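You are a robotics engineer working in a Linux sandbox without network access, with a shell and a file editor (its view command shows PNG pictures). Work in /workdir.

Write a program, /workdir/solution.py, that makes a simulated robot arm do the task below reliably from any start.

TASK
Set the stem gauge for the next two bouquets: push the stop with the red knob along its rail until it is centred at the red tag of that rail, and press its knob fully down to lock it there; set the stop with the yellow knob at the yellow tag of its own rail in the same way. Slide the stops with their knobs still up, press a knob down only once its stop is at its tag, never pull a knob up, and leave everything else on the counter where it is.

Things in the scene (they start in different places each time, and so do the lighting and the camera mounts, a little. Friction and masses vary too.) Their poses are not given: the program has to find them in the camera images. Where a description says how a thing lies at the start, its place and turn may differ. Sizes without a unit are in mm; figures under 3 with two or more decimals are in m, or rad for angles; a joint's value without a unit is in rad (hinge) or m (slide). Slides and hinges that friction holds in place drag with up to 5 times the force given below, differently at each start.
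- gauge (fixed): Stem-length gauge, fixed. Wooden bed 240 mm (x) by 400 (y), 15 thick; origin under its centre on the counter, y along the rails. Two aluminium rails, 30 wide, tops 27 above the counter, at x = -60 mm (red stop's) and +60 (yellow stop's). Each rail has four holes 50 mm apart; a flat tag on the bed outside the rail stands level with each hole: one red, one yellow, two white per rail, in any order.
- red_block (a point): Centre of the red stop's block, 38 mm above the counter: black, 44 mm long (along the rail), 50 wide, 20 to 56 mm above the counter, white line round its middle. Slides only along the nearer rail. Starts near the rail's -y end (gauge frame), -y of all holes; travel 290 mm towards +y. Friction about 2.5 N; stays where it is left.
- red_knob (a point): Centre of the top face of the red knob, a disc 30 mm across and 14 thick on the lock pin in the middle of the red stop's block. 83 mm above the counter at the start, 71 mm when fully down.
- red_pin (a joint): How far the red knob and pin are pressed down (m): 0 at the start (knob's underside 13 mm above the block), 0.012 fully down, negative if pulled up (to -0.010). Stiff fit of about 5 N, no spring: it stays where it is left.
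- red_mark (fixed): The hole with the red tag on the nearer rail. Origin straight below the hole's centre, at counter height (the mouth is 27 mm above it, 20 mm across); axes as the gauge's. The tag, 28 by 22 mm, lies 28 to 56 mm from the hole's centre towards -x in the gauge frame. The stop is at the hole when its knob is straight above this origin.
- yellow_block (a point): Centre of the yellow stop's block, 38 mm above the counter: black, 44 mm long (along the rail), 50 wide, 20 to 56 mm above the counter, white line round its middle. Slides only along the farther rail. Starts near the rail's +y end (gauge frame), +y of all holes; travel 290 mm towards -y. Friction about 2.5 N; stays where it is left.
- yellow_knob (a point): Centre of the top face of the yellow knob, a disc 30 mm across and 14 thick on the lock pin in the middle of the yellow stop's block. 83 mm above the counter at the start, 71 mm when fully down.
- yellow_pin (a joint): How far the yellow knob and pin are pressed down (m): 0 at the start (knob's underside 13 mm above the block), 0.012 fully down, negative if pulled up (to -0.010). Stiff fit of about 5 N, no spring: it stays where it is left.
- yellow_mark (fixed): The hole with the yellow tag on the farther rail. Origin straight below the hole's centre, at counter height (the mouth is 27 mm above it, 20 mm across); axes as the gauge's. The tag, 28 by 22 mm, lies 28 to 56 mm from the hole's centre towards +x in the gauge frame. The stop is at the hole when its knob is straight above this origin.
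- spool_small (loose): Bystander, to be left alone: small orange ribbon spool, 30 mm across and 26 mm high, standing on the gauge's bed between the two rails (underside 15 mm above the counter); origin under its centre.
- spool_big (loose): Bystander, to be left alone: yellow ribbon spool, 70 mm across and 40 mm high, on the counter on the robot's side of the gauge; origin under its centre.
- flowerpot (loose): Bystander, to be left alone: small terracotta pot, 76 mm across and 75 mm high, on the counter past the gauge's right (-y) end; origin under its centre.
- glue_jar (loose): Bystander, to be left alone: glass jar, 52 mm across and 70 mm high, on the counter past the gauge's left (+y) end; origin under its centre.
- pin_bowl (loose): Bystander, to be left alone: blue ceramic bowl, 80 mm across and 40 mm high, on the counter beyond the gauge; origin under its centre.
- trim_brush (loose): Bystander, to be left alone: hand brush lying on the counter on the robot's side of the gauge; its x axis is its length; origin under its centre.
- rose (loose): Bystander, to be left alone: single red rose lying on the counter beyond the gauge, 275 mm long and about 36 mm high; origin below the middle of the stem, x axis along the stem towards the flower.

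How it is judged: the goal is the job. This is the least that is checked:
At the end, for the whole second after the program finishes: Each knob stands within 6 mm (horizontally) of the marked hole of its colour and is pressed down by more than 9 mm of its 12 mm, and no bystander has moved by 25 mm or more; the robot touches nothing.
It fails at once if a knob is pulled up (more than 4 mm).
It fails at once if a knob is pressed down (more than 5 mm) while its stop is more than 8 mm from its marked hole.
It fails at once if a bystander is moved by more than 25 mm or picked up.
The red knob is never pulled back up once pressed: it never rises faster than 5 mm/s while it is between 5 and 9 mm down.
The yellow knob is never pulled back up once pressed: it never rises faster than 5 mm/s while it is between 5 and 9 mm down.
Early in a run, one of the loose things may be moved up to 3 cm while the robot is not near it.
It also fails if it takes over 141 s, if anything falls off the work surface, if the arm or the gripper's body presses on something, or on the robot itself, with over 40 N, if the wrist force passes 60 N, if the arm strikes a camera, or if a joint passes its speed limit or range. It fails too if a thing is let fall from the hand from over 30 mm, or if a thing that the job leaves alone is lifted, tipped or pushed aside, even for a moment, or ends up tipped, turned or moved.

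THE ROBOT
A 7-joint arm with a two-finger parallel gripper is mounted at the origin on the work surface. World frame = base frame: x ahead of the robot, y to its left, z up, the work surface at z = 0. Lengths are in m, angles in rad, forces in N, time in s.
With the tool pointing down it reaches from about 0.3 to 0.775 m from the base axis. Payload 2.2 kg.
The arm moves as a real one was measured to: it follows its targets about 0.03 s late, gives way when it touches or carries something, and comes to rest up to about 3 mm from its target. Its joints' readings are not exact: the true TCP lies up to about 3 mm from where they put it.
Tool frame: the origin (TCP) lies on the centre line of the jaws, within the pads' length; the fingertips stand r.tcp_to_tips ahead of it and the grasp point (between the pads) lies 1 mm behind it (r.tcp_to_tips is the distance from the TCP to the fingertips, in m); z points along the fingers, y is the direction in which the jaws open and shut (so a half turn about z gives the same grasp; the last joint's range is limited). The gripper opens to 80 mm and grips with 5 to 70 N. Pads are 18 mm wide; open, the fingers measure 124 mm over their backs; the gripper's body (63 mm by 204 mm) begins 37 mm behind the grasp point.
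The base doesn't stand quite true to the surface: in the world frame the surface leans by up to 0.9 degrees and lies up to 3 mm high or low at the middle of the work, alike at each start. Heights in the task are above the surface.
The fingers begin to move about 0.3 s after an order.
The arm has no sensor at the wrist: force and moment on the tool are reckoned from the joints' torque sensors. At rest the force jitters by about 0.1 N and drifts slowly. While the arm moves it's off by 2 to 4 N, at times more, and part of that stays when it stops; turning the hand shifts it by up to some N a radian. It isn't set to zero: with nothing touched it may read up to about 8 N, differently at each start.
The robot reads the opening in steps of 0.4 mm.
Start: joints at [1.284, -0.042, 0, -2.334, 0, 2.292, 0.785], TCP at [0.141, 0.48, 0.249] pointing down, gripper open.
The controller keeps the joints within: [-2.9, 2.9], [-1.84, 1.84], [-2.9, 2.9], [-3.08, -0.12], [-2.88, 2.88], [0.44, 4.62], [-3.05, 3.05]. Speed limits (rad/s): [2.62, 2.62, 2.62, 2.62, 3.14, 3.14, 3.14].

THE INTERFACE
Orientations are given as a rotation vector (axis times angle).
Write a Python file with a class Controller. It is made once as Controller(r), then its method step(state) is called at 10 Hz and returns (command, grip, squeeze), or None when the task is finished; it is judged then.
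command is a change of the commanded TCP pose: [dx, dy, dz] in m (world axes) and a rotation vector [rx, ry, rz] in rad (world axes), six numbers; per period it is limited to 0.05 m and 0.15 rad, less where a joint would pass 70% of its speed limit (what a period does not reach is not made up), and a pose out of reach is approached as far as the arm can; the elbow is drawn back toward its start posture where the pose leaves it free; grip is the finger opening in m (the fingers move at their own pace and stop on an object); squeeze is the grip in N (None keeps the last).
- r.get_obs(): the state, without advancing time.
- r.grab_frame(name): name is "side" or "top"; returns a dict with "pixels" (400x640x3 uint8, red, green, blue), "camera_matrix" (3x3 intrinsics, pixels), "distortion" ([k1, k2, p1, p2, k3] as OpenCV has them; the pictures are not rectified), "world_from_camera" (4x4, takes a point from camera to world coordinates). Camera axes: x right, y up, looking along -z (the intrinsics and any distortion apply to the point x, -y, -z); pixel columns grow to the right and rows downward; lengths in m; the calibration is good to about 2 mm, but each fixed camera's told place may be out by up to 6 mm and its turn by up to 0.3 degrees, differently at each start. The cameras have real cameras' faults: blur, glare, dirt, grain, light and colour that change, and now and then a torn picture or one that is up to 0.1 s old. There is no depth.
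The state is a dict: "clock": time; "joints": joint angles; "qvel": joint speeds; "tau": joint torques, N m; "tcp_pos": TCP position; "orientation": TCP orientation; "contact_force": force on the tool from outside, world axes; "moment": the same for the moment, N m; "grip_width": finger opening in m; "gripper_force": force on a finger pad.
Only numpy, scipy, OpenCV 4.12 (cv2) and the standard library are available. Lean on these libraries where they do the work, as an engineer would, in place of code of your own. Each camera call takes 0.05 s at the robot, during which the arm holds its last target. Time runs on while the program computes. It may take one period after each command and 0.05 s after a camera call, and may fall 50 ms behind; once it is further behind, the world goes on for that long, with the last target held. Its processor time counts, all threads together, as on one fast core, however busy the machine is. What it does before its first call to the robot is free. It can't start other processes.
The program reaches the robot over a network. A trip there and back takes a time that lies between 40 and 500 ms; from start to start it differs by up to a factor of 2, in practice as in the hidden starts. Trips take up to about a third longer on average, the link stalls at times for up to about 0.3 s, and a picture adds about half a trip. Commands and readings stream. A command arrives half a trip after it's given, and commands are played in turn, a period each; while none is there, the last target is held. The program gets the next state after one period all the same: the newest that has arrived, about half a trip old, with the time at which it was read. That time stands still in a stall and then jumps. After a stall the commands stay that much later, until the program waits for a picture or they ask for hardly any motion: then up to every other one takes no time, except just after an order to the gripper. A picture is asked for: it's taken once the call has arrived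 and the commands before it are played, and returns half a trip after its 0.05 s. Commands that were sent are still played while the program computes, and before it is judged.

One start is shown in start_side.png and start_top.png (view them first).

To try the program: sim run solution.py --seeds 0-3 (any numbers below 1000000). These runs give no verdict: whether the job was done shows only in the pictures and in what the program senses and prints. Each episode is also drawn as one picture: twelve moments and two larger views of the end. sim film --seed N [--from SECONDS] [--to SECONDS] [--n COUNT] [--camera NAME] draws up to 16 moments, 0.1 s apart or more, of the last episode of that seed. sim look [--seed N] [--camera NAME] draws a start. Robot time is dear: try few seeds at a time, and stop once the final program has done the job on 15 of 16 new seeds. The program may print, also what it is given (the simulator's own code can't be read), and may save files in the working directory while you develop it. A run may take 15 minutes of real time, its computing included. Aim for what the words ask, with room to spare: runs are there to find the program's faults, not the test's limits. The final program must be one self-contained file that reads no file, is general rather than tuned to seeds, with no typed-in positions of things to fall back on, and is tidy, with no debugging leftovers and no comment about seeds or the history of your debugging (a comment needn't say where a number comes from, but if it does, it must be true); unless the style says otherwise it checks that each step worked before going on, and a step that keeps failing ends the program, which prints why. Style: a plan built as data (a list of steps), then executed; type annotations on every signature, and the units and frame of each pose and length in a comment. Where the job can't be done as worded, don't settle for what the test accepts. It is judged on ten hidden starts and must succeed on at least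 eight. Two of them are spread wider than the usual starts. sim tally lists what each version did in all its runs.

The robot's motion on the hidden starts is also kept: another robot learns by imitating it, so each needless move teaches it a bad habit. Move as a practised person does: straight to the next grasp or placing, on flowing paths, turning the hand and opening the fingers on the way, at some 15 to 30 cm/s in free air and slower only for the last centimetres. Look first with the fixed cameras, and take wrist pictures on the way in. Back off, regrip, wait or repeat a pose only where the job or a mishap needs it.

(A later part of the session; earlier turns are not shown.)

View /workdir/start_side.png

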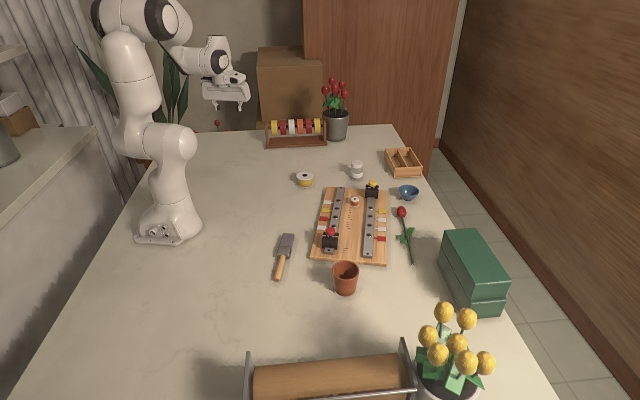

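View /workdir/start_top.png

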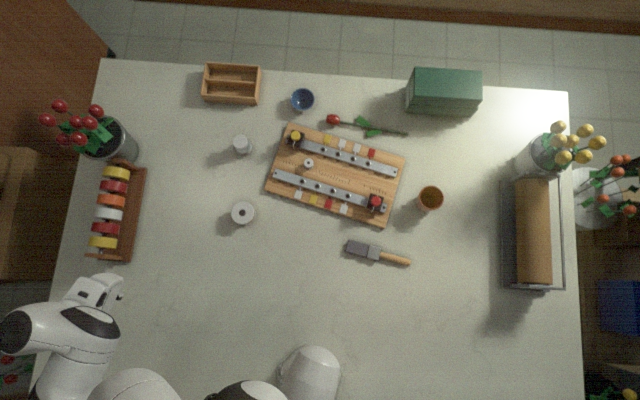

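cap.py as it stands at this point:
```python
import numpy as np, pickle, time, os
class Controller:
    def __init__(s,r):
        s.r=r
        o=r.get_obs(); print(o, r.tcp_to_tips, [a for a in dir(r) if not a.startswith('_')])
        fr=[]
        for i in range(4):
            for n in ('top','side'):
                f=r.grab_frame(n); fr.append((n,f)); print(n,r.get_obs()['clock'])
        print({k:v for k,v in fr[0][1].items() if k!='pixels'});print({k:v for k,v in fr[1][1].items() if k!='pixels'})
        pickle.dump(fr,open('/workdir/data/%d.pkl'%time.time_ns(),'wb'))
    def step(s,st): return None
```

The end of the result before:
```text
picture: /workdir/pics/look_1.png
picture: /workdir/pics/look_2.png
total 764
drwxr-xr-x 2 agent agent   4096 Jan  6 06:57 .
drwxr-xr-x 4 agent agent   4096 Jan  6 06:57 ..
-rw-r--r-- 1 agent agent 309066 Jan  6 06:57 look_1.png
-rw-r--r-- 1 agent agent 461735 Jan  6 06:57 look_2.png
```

```bash
cd /workdir; cat > v.py <<'E'
import pickle,glob,cv2,numpy as np
rows=[]
for p in sorted(glob.glob('data/*.pkl')):
    fr=pickle.load(open(p,'rb'))
    t=fr[0][1]['pixels'][90:260,230:450]; s=fr[1][1]['pixels'][140:310,250:470]
    rows.append(np.hstack([cv2.resize(x,None,fx=4,fy=4,interpolation=cv2.INTER_CUBIC) for x in (t,s)]))
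cv2.imwrite('pics/v.png',np.vstack(rows)[...,::-1])
E
python3 v.py
```

View /workdir/pics/v.png

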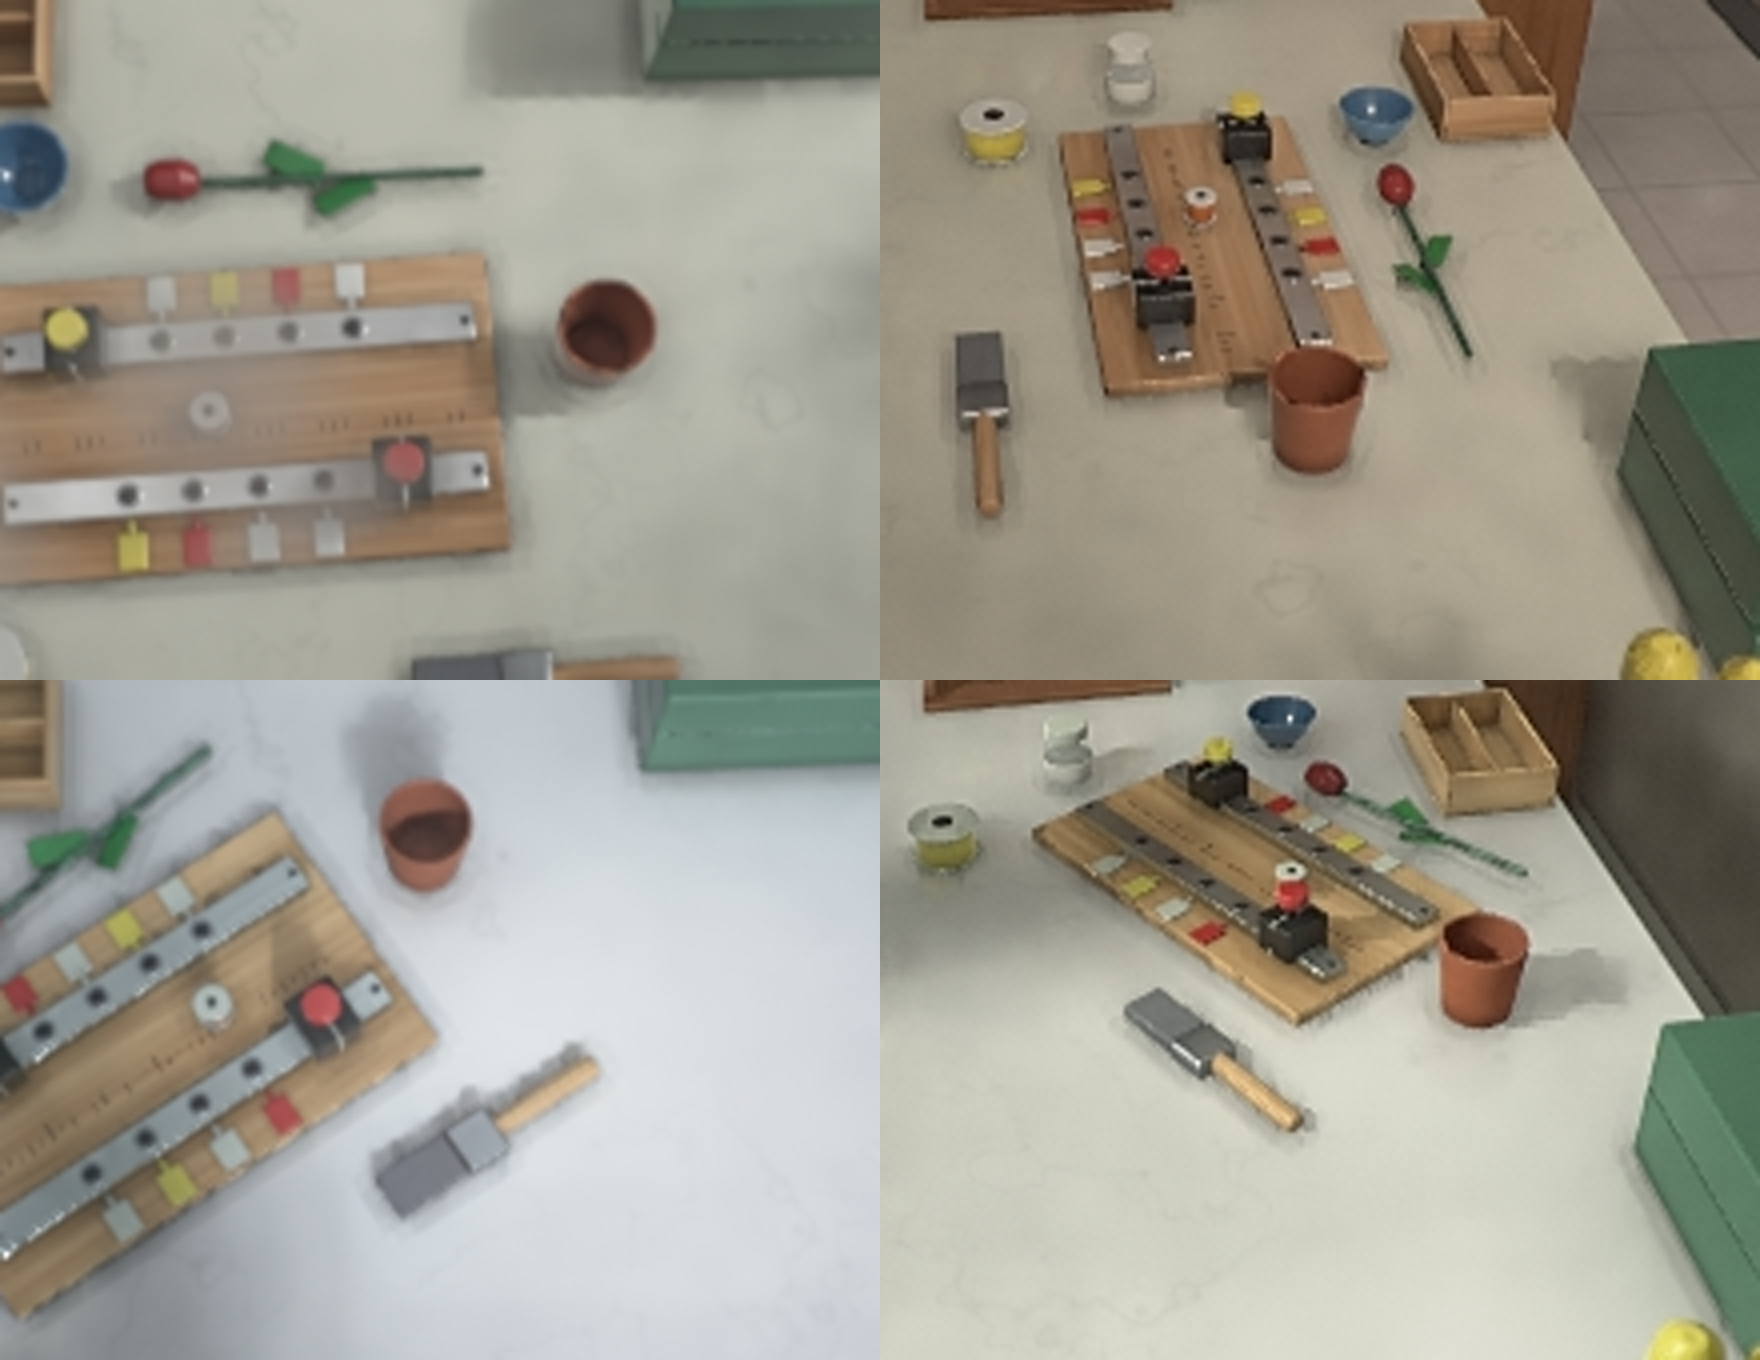

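```bash
cd /workdir; cat > cap.py <<'E'
import numpy as np, pickle, time, os
class Controller:
    def __init__(s,r):
        fr=[]
        for i in range(2):
            for n in ('top','side'):
                f=r.grab_frame(n); fr.append((n,f))
        print(r.get_obs()['clock'])
        pickle.dump(fr,open('/workdir/data/%d.pkl'%time.time_ns(),'wb'))
    def step(s,st): return None
E
sim run cap.py --seeds 2-9 | grep -v peaks | tr '\n' ' '; cat > v.py <<'E'
import pickle,glob,cv2,numpy as np
def proj(f,P):
    T=np.linalg.inv(f['world_from_camera']); c=(P@T[:3,:3].T+T[:3,3])*[1,-1,-1]
    return cv2.projectPoints(c.reshape(-1,3),np.zeros(3),np.zeros(3),f['camera_matrix'],f['distortion'])[0].reshape(P.shape[:-1]+(2,))
ims=[]
for p in sorted(glob.glob('data/*.pkl')):
    fr=pickle.load(open(p,'rb'))
    X,Y=np.meshgrid(np.arange(.85,.25,-.0015),np.arange(.37,-.37,-.0015),indexing='ij')
    P=np.stack([X,Y,X*0+.015],-1)
    f=fr[0][1]; uv=proj(f,P).astype(np.float32)
    ims.append(cv2.remap(f['pixels'],uv,None,cv2.INTER_CUBIC))
ims+= [ims[0]*0]*2
cv2.imwrite('pics/v.png',np.vstack([np.hstack(ims[i:i+4]) for i in (0,4,8)])[...,::-1])
E
python3 v.py
```

View /workdir/pics/v.png

```text
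seed 2: ran (4.57 s)   printed:     3.0 seed 3: ran (4.26 s)   printed:     2.7417 seed 4: ran (3.31 s)   printed:     1.8667 seed 5: ran (4.43 s)   printed:     2.8917 seed 6: ran (3.94 s)   printed:     2.425 seed 7: ran (3.73 s)   printed:     2.2417 seed 8: ran (3.59 s)   printed:     2.1167 seed 9: ran (4.42 s)   printed:     2.8667 8 run
```

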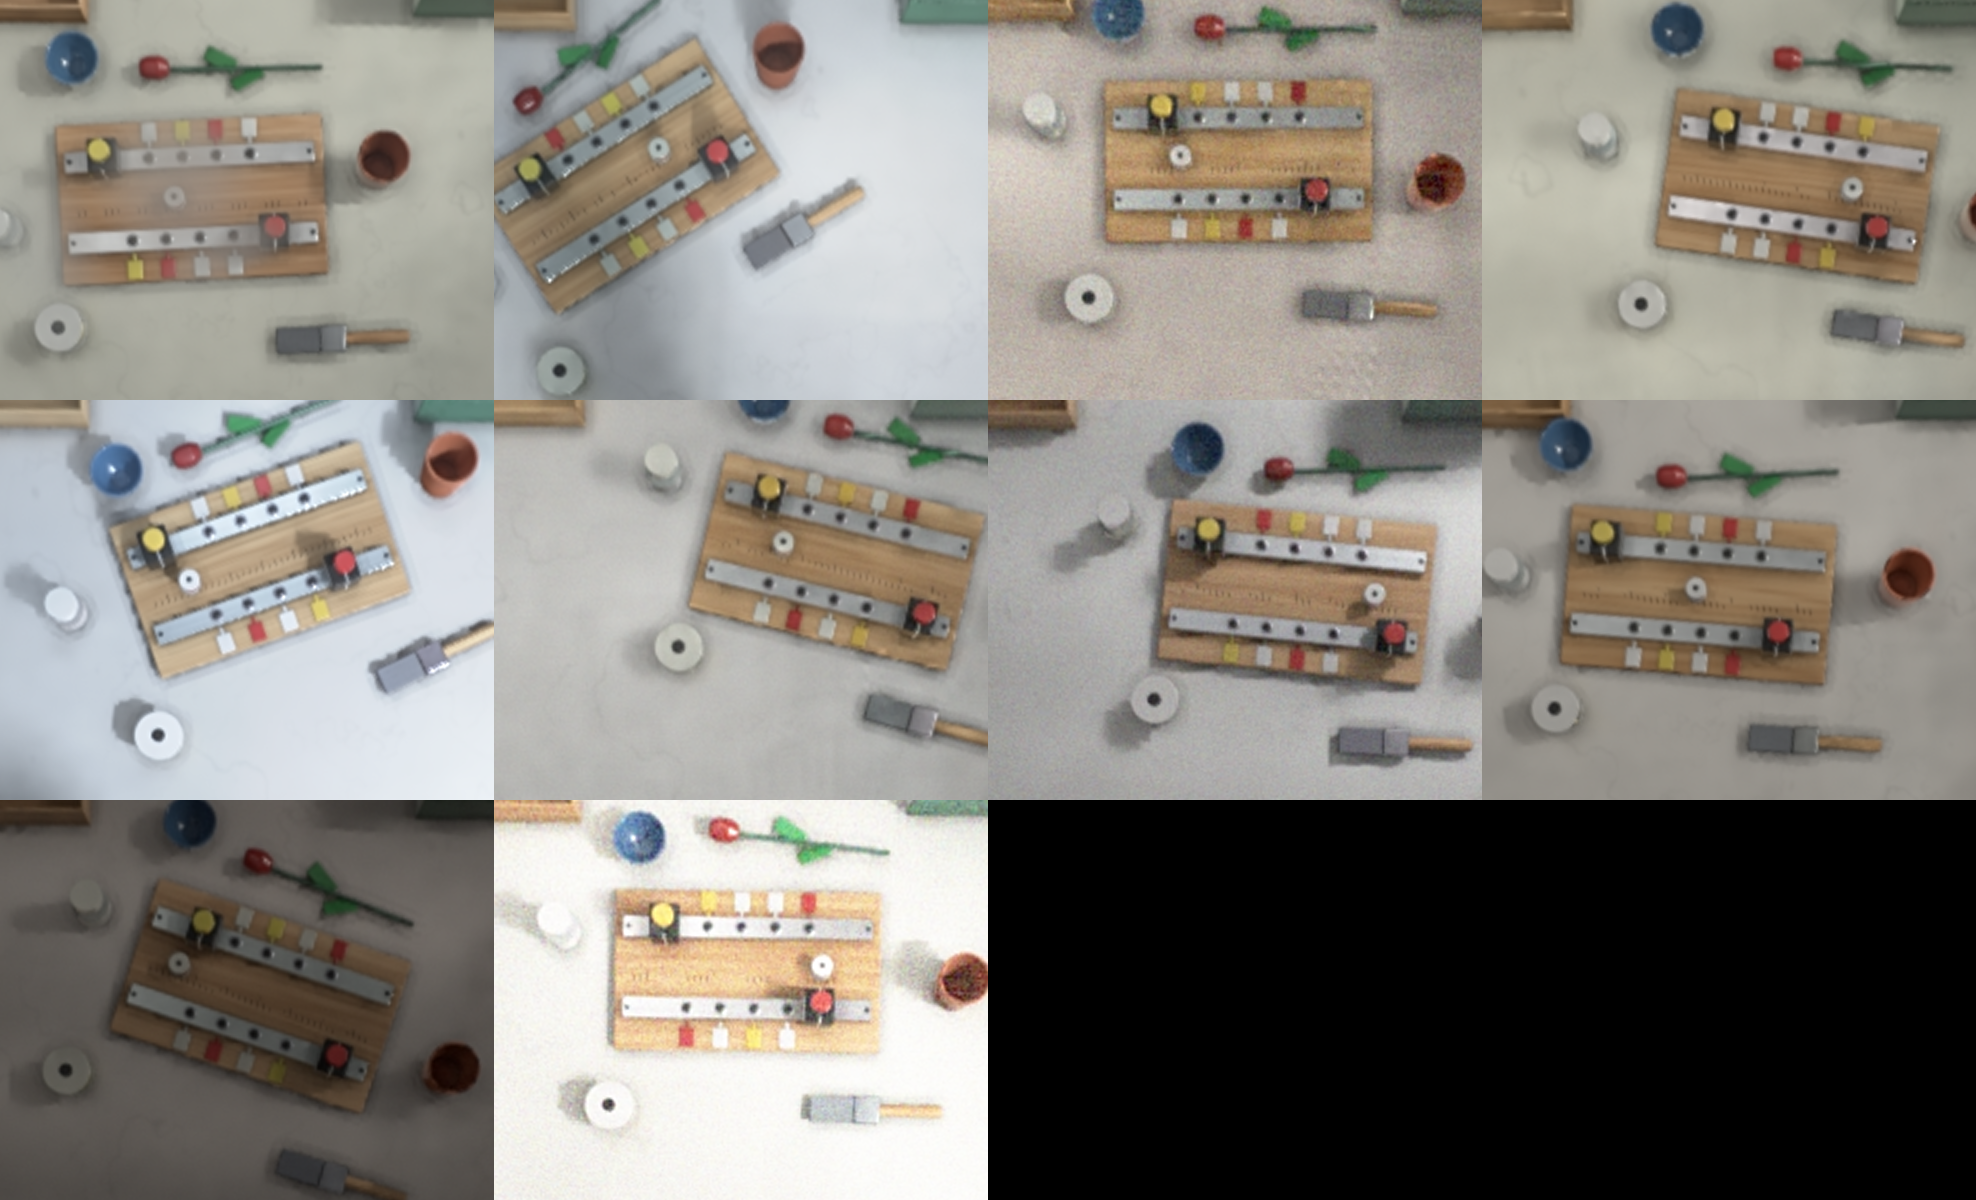

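```bash
cd /workdir; cat > vision.py <<'E'
from __future__ import annotations

from dataclasses import dataclass, field, replace
from typing import Any, Callable, Iterator

import cv2
import numpy as np
from scipy.optimize import least_squares
from scipy.spatial.transform import Rotation

Array = np.ndarray
Frame = dict[str, Any]  # what r.grab_frame returns
State = dict[str, Any]  # what step() is given

# ---- The gauge: lengths in m, gauge frame (origin on the counter, y along the rails) ----
COLOURS = ("red", "yellow")
RAIL_X = {"red": -0.060, "yellow": 0.060}
HOLE_Y = {"red": (-0.060, -0.010, 0.040, 0.090), "yellow": (0.060, 0.010, -0.040, -0.090)}
BED_HALF = (0.120, 0.200)
BED_TOP = 0.015
RAIL_HALF = (0.015, 0.185)
RAIL_TOP = 0.027
HOLE_RADIUS = 0.008  # the dark part of a hole
TAG_HALF = (0.014, 0.011)
TAG_X = 0.102  # tag centres, either side of the bed's middle
TAG_TOP = 0.016
BLOCK_HALF = (0.025, 0.022)
BLOCK_BOTTOM, BLOCK_TOP = 0.020, 0.056
KNOB_RADIUS = 0.015
KNOB_BOTTOM, KNOB_TOP = 0.069, 0.083  # with the knob up
PIN_TRAVEL = 0.012

# ---- Vision ----
ZOOM = 4  # pictures are compared with the drawn model at this magnification
MIN_MATCH = 0.6  # normalised correlation below which a landmark counts as not seen
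PIXEL_NOISE = 0.3  # px, scatter of a landmark
CAMERA_SPREAD = np.array([0.003] * 3 + [0.0025] * 3)  # m and rad, scatter of a camera's told pose
HEIGHT_SPREAD, LEAN_SPREAD = 0.002, 0.008  # m and rad, scatter of the counter about world z = 0
OPPONENT = np.array([[0.25, 0.25, 0.25], [1, -1, 0], [0, 1, -1]], np.float32)  # RGB -> grey, R-G, G-B


class Failure(Exception):
    """A step did not work; the message says why."""


@dataclass(frozen=True)
class Scene:
    """What is known of the gauge and of the cameras."""

    origin: Array  # gauge origin: m, world frame
    angles: Array  # yaw about z, then lean about the gauge's y and x: rad
    stop_y: dict[str, float] = field(default_factory=dict)  # stops' centres: m, gauge frame
    tags: dict[str, list[str]] = field(default_factory=dict)  # per rail, tag colours in HOLE_Y's order
    camera_error: dict[str, Array] = field(default_factory=dict)  # shift (m), turn (rad): world axes

    @property
    def axes(self) -> Array:
        """Rotation matrix from the gauge frame to the world frame."""
        return Rotation.from_euler("ZYX", self.angles).as_matrix()

    def mark_y(self, colour: str) -> float:
        """Where a stop belongs: m, gauge frame."""
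        return HOLE_Y[colour][self.tags[colour].index(colour)]

    def to_world(self, points: Array) -> Array:
        """Points (..., 3) in m, from the gauge frame to the world frame."""
        return np.asarray(points) @ self.axes.T + self.origin

    def project(self, frame: Frame, points: Array) -> Array:
        """Pixels (..., 2) at which points (..., 3; m, gauge frame) appear in a picture."""
        error = self.camera_error.get(frame["name"], np.zeros(6))
        pose = frame["world_from_camera"]
        turn = Rotation.from_rotvec(error[3:]).as_matrix() @ pose[:3, :3]
        local = (self.to_world(points) - pose[:3, 3] - error[:3]) @ turn * [1, -1, -1]
        pixels, _ = cv2.projectPoints(local.reshape(-1, 3), np.zeros(3), np.zeros(3),
                                      frame["camera_matrix"], frame["distortion"])
        return pixels.reshape(local.shape[:-1] + (2,))

    def sample(self, frame: Frame, points: Array) -> Array:
        """RGB colours (rows, columns, 3) seen at a grid of points (m, gauge frame)."""
        pixels = self.project(frame, points).astype(np.float32)
        return cv2.remap(frame["pixels"].astype(np.float32), pixels, None, cv2.INTER_LINEAR,
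                         borderMode=cv2.BORDER_REPLICATE)


def grid(xs: Array, ys: Array, z: float) -> Array:
    """Level grid of points (len(xs), len(ys), 3); m, in the caller's frame."""
    x, y = np.meshgrid(xs, ys, indexing="ij")
    return np.stack([x, y, np.full_like(x, z)], axis=-1)


def box(x: float, y: float, half: tuple[float, float], *heights: float) -> Array:
    """Corners of a level rectangle at each height; m, gauge frame."""
    return np.array([[x + i * half[0], y + j * half[1], z] for i in (-1, 1) for j in (-1, 1) for z in heights])


def disc(x: float, y: float, radius: float, *heights: float) -> Array:
    """Points round a level circle at each height; m, gauge frame."""
    angles = np.linspace(0, 2 * np.pi, 20, endpoint=False)
    return np.array([[x + radius * np.cos(a), y + radius * np.sin(a), z] for a in angles for z in heights])


def tint(rgb: Array, colour: str) -> Array:
    """How red or yellow RGB values (..., 3) are, whatever their brightness."""
    red, green, blue = np.moveaxis(rgb, -1, 0)
    excess = red - green if colour == "red" else green - blue - np.abs(red - green)
    return excess / (red + green + blue + 40)


def find_bed(top: Frame) -> Scene:
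    """Rough pose of the gauge: match its pattern of wood and rails in a plan view of the counter."""
    cell = 0.005  # m per cell of the plan view
    xs, ys = np.arange(0.1, 1.05, cell), np.arange(-0.7, 0.7, cell)  # m, world frame
    rgb = Scene(np.zeros(3), np.zeros(3)).sample(top, grid(xs, ys, RAIL_TOP))
    warmth = (rgb[..., 0] - rgb[..., 2]) / (rgb.sum(axis=-1) + 40)
    span = np.arange(-48, 49) * cell
    around = grid(span, span, 0.0)
    candidates = []
    for yaw in np.radians(np.arange(-88, 90, 2)):
        x, y, _ = np.abs(np.moveaxis(around @ Rotation.from_euler("z", yaw).as_matrix(), -1, 0))
        bed = (x < BED_HALF[0]) & (y < BED_HALF[1])
        rails = (np.abs(x - RAIL_X["yellow"]) < RAIL_HALF[0]) & (y < RAIL_HALF[1])
        scores = cv2.matchTemplate(warmth, (bed & ~rails).astype(np.float32), cv2.TM_CCOEFF_NORMED)
        _, score, _, (column, row) = cv2.minMaxLoc(scores)
        candidates.append((score, xs[row] + span[-1], ys[column] + span[-1], yaw))
    score, x, y, yaw = max(candidates)
    if score < 0.4:
        raise Failure("the gauge is not to be seen")
    return Scene(np.array([x, y, 0.0]), np.array([yaw, 0.0, 0.0]))


def read_tags(scene: Scene, top: Frame, colour: str) -> list[str]:
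    """Colours of one rail's four tags, in HOLE_Y's order."""
    patch = np.linspace(-0.005, 0.005, 5)
    x = np.sign(RAIL_X[colour]) * TAG_X
    rgb = np.array([scene.sample(top, grid(x + patch, y + patch, TAG_TOP)).mean(axis=(0, 1))
                    for y in HOLE_Y[colour]])
    tags = ["white"] * 4
    for name in COLOURS:
        tints = tint(rgb, name)
        second, first = np.argsort(tints)[-2:]
        if tints[first] - tints[second] < 0.025 or tags[first] != "white":
            raise Failure(f"the tags of the {colour} stop's rail cannot be told apart")
        tags[first] = name
    return tags


def find_stop(scene: Scene, top: Frame, colour: str) -> float:
    """Rough place of a stop on its rail (m, gauge frame), from its knob's colour."""
    ys = np.arange(-RAIL_HALF[1], RAIL_HALF[1], 0.001)
    rgb = scene.sample(top, grid(RAIL_X[colour] + np.linspace(-0.008, 0.008, 7), ys, KNOB_TOP))
    profile = np.convolve(tint(rgb, colour).mean(axis=0), np.hanning(35), "same")
    return float(ys[np.argmax(profile)])


def solids(scene: Scene) -> Iterator[tuple[str, Array]]:
    """The gauge's convex parts in drawing order: (material, outline points in m, gauge frame)."""
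    yield "bed side", box(0, 0, BED_HALF, 0.0, BED_TOP)
    yield "bed", box(0, 0, BED_HALF, BED_TOP)
    for colour, x in RAIL_X.items():
        for y, tag in zip(HOLE_Y[colour], scene.tags[colour]):
            yield f"{tag} tag", box(np.sign(x) * TAG_X, y, TAG_HALF, TAG_TOP)
            yield f"{tag} tag", box(np.sign(x) * (TAG_X - 0.020), y, (0.007, 0.002), TAG_TOP)
        yield f"{colour} rail side", box(x, 0, RAIL_HALF, BED_TOP, RAIL_TOP)
        yield f"{colour} rail", box(x, 0, RAIL_HALF, RAIL_TOP)
        for y in HOLE_Y[colour]:
            yield "hole", disc(x, y, HOLE_RADIUS, RAIL_TOP)
    for colour, y in scene.stop_y.items():
        x = RAIL_X[colour]
        yield "block", box(x, y, BLOCK_HALF, BLOCK_BOTTOM, BLOCK_TOP)
        yield f"{colour} knob side", disc(x, y, KNOB_RADIUS, KNOB_BOTTOM, KNOB_TOP)
        yield f"{colour} knob", disc(x, y, KNOB_RADIUS, KNOB_TOP)


class Comparison:
    """A picture's view of the gauge beside a drawing of the scene in the picture's own colours."""

    def __init__(self, scene: Scene, frame: Frame) -> None:
        self.scene, self.frame = scene, frame
        outline = scene.project(frame, box(0, 0, BED_HALF, 0.0, KNOB_TOP))
        self.corner = np.floor(outline.min(axis=0)) - 16  # px
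        size = np.ceil(outline.max(axis=0) + 16 - self.corner).astype(int) * ZOOM
        magnify = np.c_[ZOOM * np.eye(2), -ZOOM * self.corner]
        seen = cv2.warpAffine(frame["pixels"], magnify, tuple(size), flags=cv2.INTER_CUBIC,
                              borderMode=cv2.BORDER_REPLICATE)
        labels = np.zeros(seen.shape[:2], np.uint8)
        materials = {"counter": 0}
        for material, points in solids(scene):
            hull = cv2.convexHull(np.round(self.magnified(points) * 16).astype(np.int32))
            cv2.fillConvexPoly(labels, hull, materials.setdefault(material, len(materials)), shift=4)
        palette = np.array([cv2.mean(seen, cv2.compare(labels, label, cv2.CMP_EQ))[:3]
                            for label in materials.values()], np.float32)
        self.seen = cv2.transform(seen.astype(np.float32), OPPONENT)
        self.drawn = cv2.GaussianBlur((palette @ OPPONENT.T)[labels], (0, 0), 0.7 * ZOOM)

    def magnified(self, points: Array) -> Array:
        """Magnified pixels at which points (m, gauge frame) are drawn."""
        return (self.scene.project(self.frame, points) - self.corner) * ZOOM

    def locate(self, outline: Array, channels: slice) -> Array | None:
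        """Pixel of the picture at which the centre of an outline (m, gauge frame) is seen, if it is."""
        reach = 4 * ZOOM
        corners = self.magnified(outline)
        left, top = np.round(corners.min(axis=0)).astype(int) - 2 * ZOOM
        right, bottom = np.round(corners.max(axis=0)).astype(int) + 2 * ZOOM + 1
        window = self.seen[top - reach:bottom + reach, left - reach:right + reach, channels]
        scores = cv2.matchTemplate(window, self.drawn[top:bottom, left:right, channels], cv2.TM_CCOEFF_NORMED)
        _, score, _, (column, row) = cv2.minMaxLoc(scores)
        self.score = score
        if score < MIN_MATCH or not (0 < column < 2 * reach and 0 < row < 2 * reach):
            return None
        peak = [(line[0] - line[2]) / (2 * (line[0] - 2 * line[1] + line[2]) - 1e-9)
                for line in (scores[row, column - 1:column + 2], scores[row - 1:row + 2, column])]
        shift = (np.array([column, row]) + peak - reach) / ZOOM
        return self.scene.project(self.frame, outline.mean(axis=0)) + shift

    def fixed_landmarks(self) -> tuple[Array, Array]:
        """Tags, holes and corners that are seen: (points in m, gauge frame; their pixels)."""
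        outlines = [box(x, y, (0.012, 0.012), z) for x, y, z in box(0, 0, BED_HALF, BED_TOP)]
        for colour, x in RAIL_X.items():
            outlines += [box(np.sign(x) * TAG_X, y, TAG_HALF, TAG_TOP) for y in HOLE_Y[colour]]
            outlines += [box(x, y, (0.012, 0.010), RAIL_TOP) for y in HOLE_Y[colour]]
        found = [(outline.mean(axis=0), self.locate(outline, slice(0, 3))) for outline in outlines]
        found = [(point, pixel) for point, pixel in found if pixel is not None]
        return np.reshape([point for point, _ in found], (-1, 3)), np.reshape([pixel for _, pixel in found], (-1, 2))

    def knob(self, colour: str) -> Array | None:
        """Pixel of a knob's centre; found by hue alone, so that shadows and the hand matter little."""
        outline = disc(RAIL_X[colour], self.scene.stop_y[colour], KNOB_RADIUS, KNOB_BOTTOM, KNOB_TOP)
        return self.locate(outline, slice(1, 3))


def knob_centre(colour: str, y: float) -> Array:
    """Centre of a raised knob whose stop is at y; m, gauge frame."""
    return np.array([RAIL_X[colour], y, (KNOB_BOTTOM + KNOB_TOP) / 2])


def refine(scene: Scene, frames: list[Frame]) -> tuple[Scene, Array]:
    """Adjust gauge, stops and cameras to the landmarks seen; also gives each landmark's misfit in px."""
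    views = [Comparison(scene, frame) for frame in frames]
    fixed = [view.fixed_landmarks() for view in views]
    knobs = [{colour: pixel for colour in COLOURS if (pixel := view.knob(colour)) is not None} for view in views]
    if not all(any(colour in seen for seen in knobs) for colour in COLOURS):
        raise Failure("a knob is not to be seen")

    def unpack(p: Array) -> Scene:
        return replace(scene, origin=p[:3], angles=p[3:6], stop_y=dict(zip(COLOURS, p[6:8])),
                       camera_error={"top": p[8:14], "side": p[14:20]})

    def misfits(p: Array) -> Array:
        trial = unpack(p)
        rows = []
        for frame, (points, pixels), seen in zip(frames, fixed, knobs):
            points = np.vstack([points] + [knob_centre(colour, trial.stop_y[colour]) for colour in seen])
            if len(points):
                rows.append(trial.project(frame, points) - np.vstack([pixels, *seen.values()]))
        return np.vstack(rows)

    def residuals(p: Array) -> Array:
        return np.r_[misfits(p).ravel() / PIXEL_NOISE, p[2] / HEIGHT_SPREAD, p[4:6] / LEAN_SPREAD,
                     p[8:] / np.tile(CAMERA_SPREAD, 2)]

    start = np.r_[scene.origin, scene.angles, [scene.stop_y[colour] for colour in COLOURS], np.zeros(12)]
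    best = least_squares(residuals, start, loss="soft_l1", x_scale=0.003, ftol=1e-4, max_nfev=25).x
    return unpack(best), np.linalg.norm(misfits(best), axis=1)


def survey(frames: list[Frame]) -> Scene:
    """The whole scene from pictures of both cameras, the first of them from the top one."""
    top = frames[0]
    scene = find_bed(top)
    for _ in range(3):
        scene = replace(scene, tags={colour: read_tags(scene, top, colour) for colour in COLOURS},
                        stop_y=scene.stop_y or {colour: find_stop(scene, top, colour) for colour in COLOURS})
        scene, misfit = refine(scene, frames)
    survey.misfit = misfit
    if np.sum(misfit < 1.0) < 12 * len(frames):
        raise Failure("the pictures do not fit the gauge")
    return scene
E
cat > tv.py <<'E'
import pickle,glob,cv2,numpy as np,time,sys
from vision import *
np.set_printoptions(precision=1,suppress=True,linewidth=200)
ims=[];R={'top':{}, 'side':{}}
for p in sorted(glob.glob('data/*.pkl')):
    fr=[dict(f,name=n) for n,f in pickle.load(open(p,'rb'))]
    for k in (0,2):
        t=time.process_time()
        try: s=survey(fr[k:k+2])
        except Failure as e: print('FAIL',e); continue
        m=survey.misfit
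        print('%.2fs'%(time.process_time()-t),s.origin*1e3,np.degrees(s.angles),np.array(list(s.stop_y.values()))*1e3,[s.mark_y(c) for c in COLOURS],len(m),(m<1).sum(),'%.2f'%np.median(m),end=' ')
        row=[]
        for f in fr[k:k+2]:
            c=Comparison(s,f)
            for col in COLOURS:
                px=c.knob(col)
                print('%.2f'%c.score,None if px is None else px-s.project(f,knob_centre(col,s.stop_y[col])),end='')
            P,px=c.fixed_landmarks()
            for a,b in zip(P,px): R[f['name']].setdefault(tuple(np.round(a*1e3)),[]).append(b-s.project(f,a))
            for im in (c.seen,c.drawn):
                im=cv2.transform(im,np.linalg.inv(OPPONENT)).clip(0,255).astype(np.uint8)
                o=np.zeros((520,700,3),np.uint8); im=im[40:560,40:740]; o[:im.shape[0],:im.shape[1]]=im; row.append(o)
        print()
    ims.append(np.hstack(row))
np.set_printoptions(precision=2)
for n in R:
    for k,v in sorted(R[n].items()): print(n,np.array(k),len(v),np.median(v,0),np.std(v,0))
cv2.imwrite('pics/v.png',np.vstack([ims[i] for i in (1,4,7)])[...,::-1])
E
python3 tv.py
```

View /workdir/pics/v.png

```text
0.65s [548.   81.2   1. ] [ 2.8 -0.3  0. ] [-120.9  123.1] [0.04, 0.01] 44 44 0.20 0.96 [-0.1 -0. ]0.98 [-0.   0.2]0.97 [0.1 0.2]0.98 [0.  0.1]
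0.57s [548.   81.2   1. ] [ 2.8 -0.3  0. ] [-120.9  123.2] [0.04, 0.01] 44 44 0.20 0.96 [-0.1 -0. ]0.98 [-0.   0.2]0.97 [0.1 0.2]0.98 [0.  0.1]
0.70s [588.7 170.7  -0.2] [32.2 -0.9 -0.1] [-127.9  111. ] [-0.06, -0.04] 43 43 0.24 0.99 [-0.   0.2]0.98 [0.  0.1]0.95 [-0.   0.4]0.97 [0.1 0.1]
0.66s [588.6 170.5  -0.2] [32.1 -0.8 -0.1] [-127.9  110.9] [-0.06, -0.04] 43 43 0.23 0.99 [-0.   0.2]0.98 [-0.   0.2]0.95 [0.  0.4]0.96 [0.1 0.1]
0.59s [608.5  -2.4   0.3] [ 0.5 -0.8  0.3] [-110.7  108.8] [-0.01, 0.06] 44 44 0.21 0.96 [-0.1  0.1]0.97 [-0.1  0.1]0.97 [-0.   0.2]0.97 [-0.   0.2]
0.56s [609.   -2.6  -0. ] [ 0.4 -0.8  0.2] [-111.3  109.1] [-0.01, 0.06] 44 44 0.25 0.96 [-0.1  0.1]0.96 [-0.1  0.2]0.97 [-0.1  0.2]0.97 [-0.   0.2]
0.58s [ 575.3 -101.5   -0.9] [-8.  -0.5  0.2] [-120.4  117.7] [-0.01, -0.09] 44 44 0.22 0.98 [-0.2 -0. ]0.98 [-0.1  0.1]0.96 [0.1 0.4]0.95 [-0.2  0.1]
0.57s [ 575.  -101.7   -0.6] [-8.  -0.5  0.2] [-120.4  117.6] [-0.01, -0.09] 44 44 0.19 0.98 [-0.2 -0. ]0.98 [-0.1  0.1]0.95 [0.1 0.5]0.96 [-0.1  0.1]
0.61s [611.6 -19.2   1. ] [19.4 -0.7  0. ] [-105.2  140.3] [0.04, 0.01] 43 42 0.24 0.99 [-0.2  0.1]0.99 [0.1 0.2]0.98 [0.2 0.2]0.97 [-0.1  0.2]
0.59s [611.8 -18.8   0.8] [19.4 -0.7  0.1] [-105.3  140.3] [0.04, 0.01] 43 42 0.23 0.99 [-0.2  0.1]0.99 [0.1 0.3]0.98 [0.2 0.2]0.97 [-0.   0.2]
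0.58s [ 608.8 -139.7    0.1] [-13.8  -0.7   0.2] [-136.9  118.8] [0.04, 0.01] 44 43 0.24 0.98 [-0.1 -0.1]0.98 [-0.2  0.1]0.98 [0.1 0.2]0.96 [-0.   0.3]
0.66s [ 608.9 -139.7    0.1] [-13.8  -0.8   0.2] [-136.9  118.9] [0.04, 0.01] 44 43 0.25 0.98 [-0.1 -0.1]0.98 [-0.2  0.1]0.98 [0.2 0.2]0.97 [-0.   0.3]
0.60s [564.  -91.5   1.5] [-5.8 -0.6 -0.1] [-142.3  134.4] [-0.01, 0.01] 40 37 0.25 0.97 [-0.2 -0.1]0.97 [-0.1  0. ]0.96 [0.1 0.4]0.96 [0.2 0.1]
0.61s [564.3 -92.3   1.4] [-5.8 -0.7  0.2] [-142.   134.6] [-0.01, 0.01] 41 36 0.28 0.98 [-0.1 -0.1]0.97 [-0.1  0. ]0.96 [0.1 0.2]0.96 [0.2 0.2]
0.58s [557.2  48.3   0.5] [-4.5 -0.5 -0.1] [-123.6  136. ] [-0.06, 0.06] 43 43 0.21 0.98 [-0.1  0.1]0.98 [-0.1  0. ]0.97 [0.1 0.3]0.97 [0.1 0.1]
0.56s [557.2  48.3   0.5] [-4.5 -0.5 -0.1] [-123.6  136. ] [-0.06, 0.06] 43 43 0.19 0.98 [-0.1  0.1]0.98 [-0.1  0. ]0.97 [0.  0.3]0.97 [0.1 0.1]
0.60s [554.8 -22.1   0.8] [-18.3  -0.3   0.2] [-132.9  104.6] [0.04, 0.01] 44 42 0.26 0.98 [-0.1  0. ]0.98 [-0.1  0. ]0.97 [0.1 0.4]0.96 [0.1 0.2]
0.62s [554.8 -22.2   0.8] [-18.3  -0.3   0.2] [-132.9  104.5] [0.04, 0.01] 44 42 0.26 0.98 [-0.1  0. ]0.98 [-0.1  0. ]0.97 [0.1 0.4]0.97 [0.1 0.2]
0.60s [590.1  -8.3  -0.1] [-0.7 -0.4  0.2] [-106.1  120.8] [0.09, 0.06] 44 44 0.25 0.97 [-0.1  0.1]0.96 [-0.   0.2]0.97 [-0.1  0.3]0.97 [-0.1  0.1]
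0.62s [590.1  -8.1  -0.2] [-0.7 -0.4  0.2] [-106.  121.] [0.09, 0.06] 44 44 0.27 0.97 [-0.1 -0. ]0.96 [-0.   0.3]0.97 [-0.1  0.3]0.97 [-0.2  0.2]
top [-120. -200.   15.] 20 [-0.21  0.32] [0.29 0.43]
top [-120.  200.   15.] 20 [-0.04  0.26] [0.64 0.81]
top [-102.  -60.   16.] 20 [0.16 0.14] [0.17 0.14]
top [-102.  -10.   16.] 20 [0.23 0.06] [0.1  0.12]
top [-102.   40.   16.] 20 [0.15 0.08] [0.15 0.16]
top [-102.   90.   16.] 20 [0.33 0.1 ] [0.11 0.14]
top [-60. -60.  27.] 20 [-0.12 -0.07] [0.17 0.11]
top [-60. -10.  27.] 20 [-0.16 -0.16] [0.06 0.09]
top [-60.  40.  27.] 20 [-0.19 -0.16] [0.07 0.11]
top [-60.  90.  27.] 20 [-0.07 -0.18] [0.09 0.09]
top [ 60. -90.  27.] 20 [-0.13 -0.05] [0.12 0.1 ]
top [ 60. -40.  27.] 20 [-0.16 -0.08] [0.09 0.06]
top [60. 10. 27.] 20 [-0.12 -0.06] [0.09 0.05]
top [60. 60. 27.] 20 [-0.02 -0.07] [0.1  0.08]
top [102. -90.  16.] 20 [ 0.15 -0.03] [0.17 0.12]
top [102. -40.  16.] 20 [ 0.2  -0.09] [0.17 0.14]
top [102.  10.  16.] 20 [ 0.25 -0.08] [0.13 0.13]
top [102.  60.  16.] 20 [ 0.31 -0.1 ] [0.15 0.11]
top [ 120. -200.   15.] 20 [0.01 0.19] [0.15 0.35]
top [120. 200.  15.] 16 [-0.03  0.14] [0.25 0.33]
side [-120. -200.   15.] 18 [0.07 0.28] [1.04 0.18]
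side [-120.  200.   15.] 20 [0.24 0.56] [0.38 0.17]
side [-102.  -60.   16.] 20 [ 0.18 -0.07] [0.19 0.28]
side [-102.  -10.   16.] 20 [-0.03 -0.02] [0.15 0.17]
side [-102.   40.   16.] 20 [-0.04 -0.07] [0.14 0.07]
side [-102.   90.   16.] 20 [-0.05 -0.07] [0.25 0.1 ]
side [-60. -60.  27.] 20 [0.07 0.19] [0.27 0.28]
side [-60. -10.  27.] 18 [ 0.02 -0.21] [0.12 0.27]
side [-60.  40.  27.] 19 [-0.09 -0.2 ] [0.3  0.12]
side [-60.  90.  27.] 20 [-0.05 -0.22] [0.09 0.1 ]
side [ 60. -90.  27.] 20 [-0.   -0.19] [0.13 0.1 ]
side [ 60. -40.  27.] 20 [-0.01 -0.17] [0.26 0.12]
side [60. 10. 27.] 20 [-0.04 -0.14] [0.15 0.04]
side [60. 60. 27.] 20 [-0.03 -0.27] [0.11 0.22]
side [102. -90.  16.] 20 [ 0.04 -0.07] [0.18 0.11]
side [102. -40.  16.] 20 [ 0.01 -0.01] [0.13 0.11]
side [102.  10.  16.] 20 [ 0.03 -0.  ] [0.13 0.05]
side [102.  60.  16.] 20 [-0.05 -0.06] [0.14 0.14]
side [ 120. -200.   15.] 18 [-0.07  0.27] [0.26 0.32]
side [120. 200.  15.] 18 [-0.21  0.49] [0.26 0.2 ]
```

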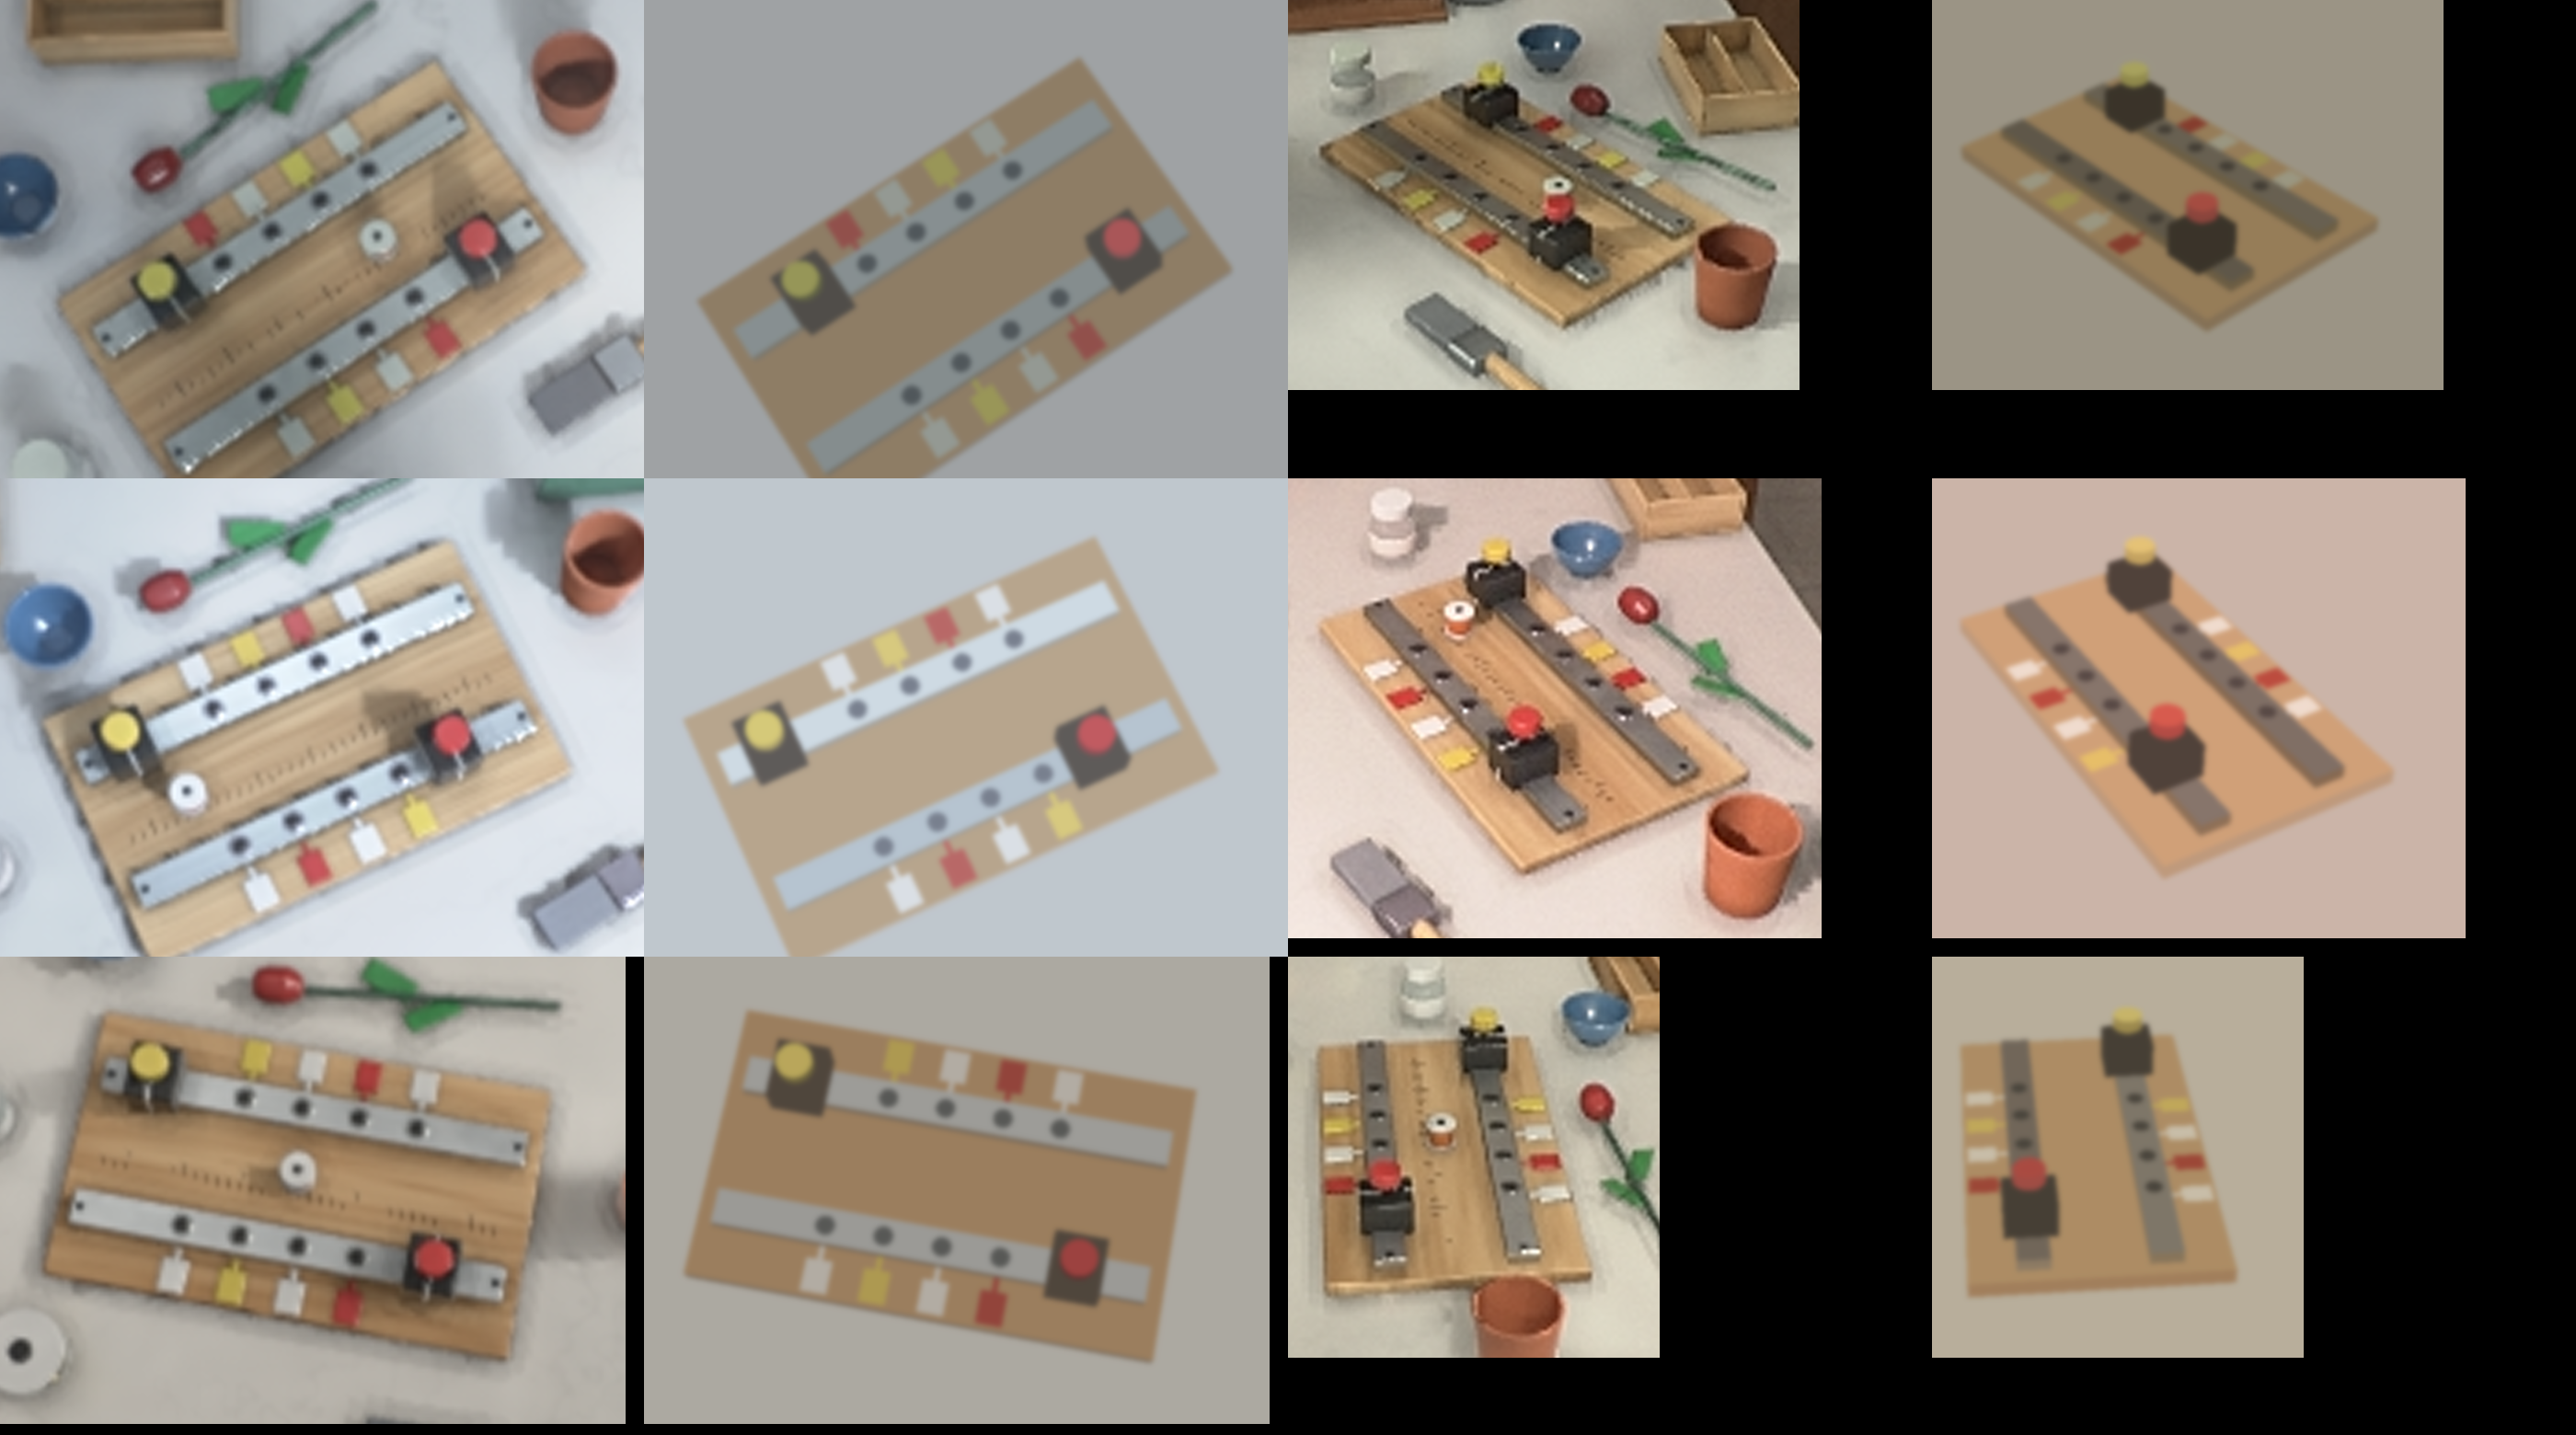

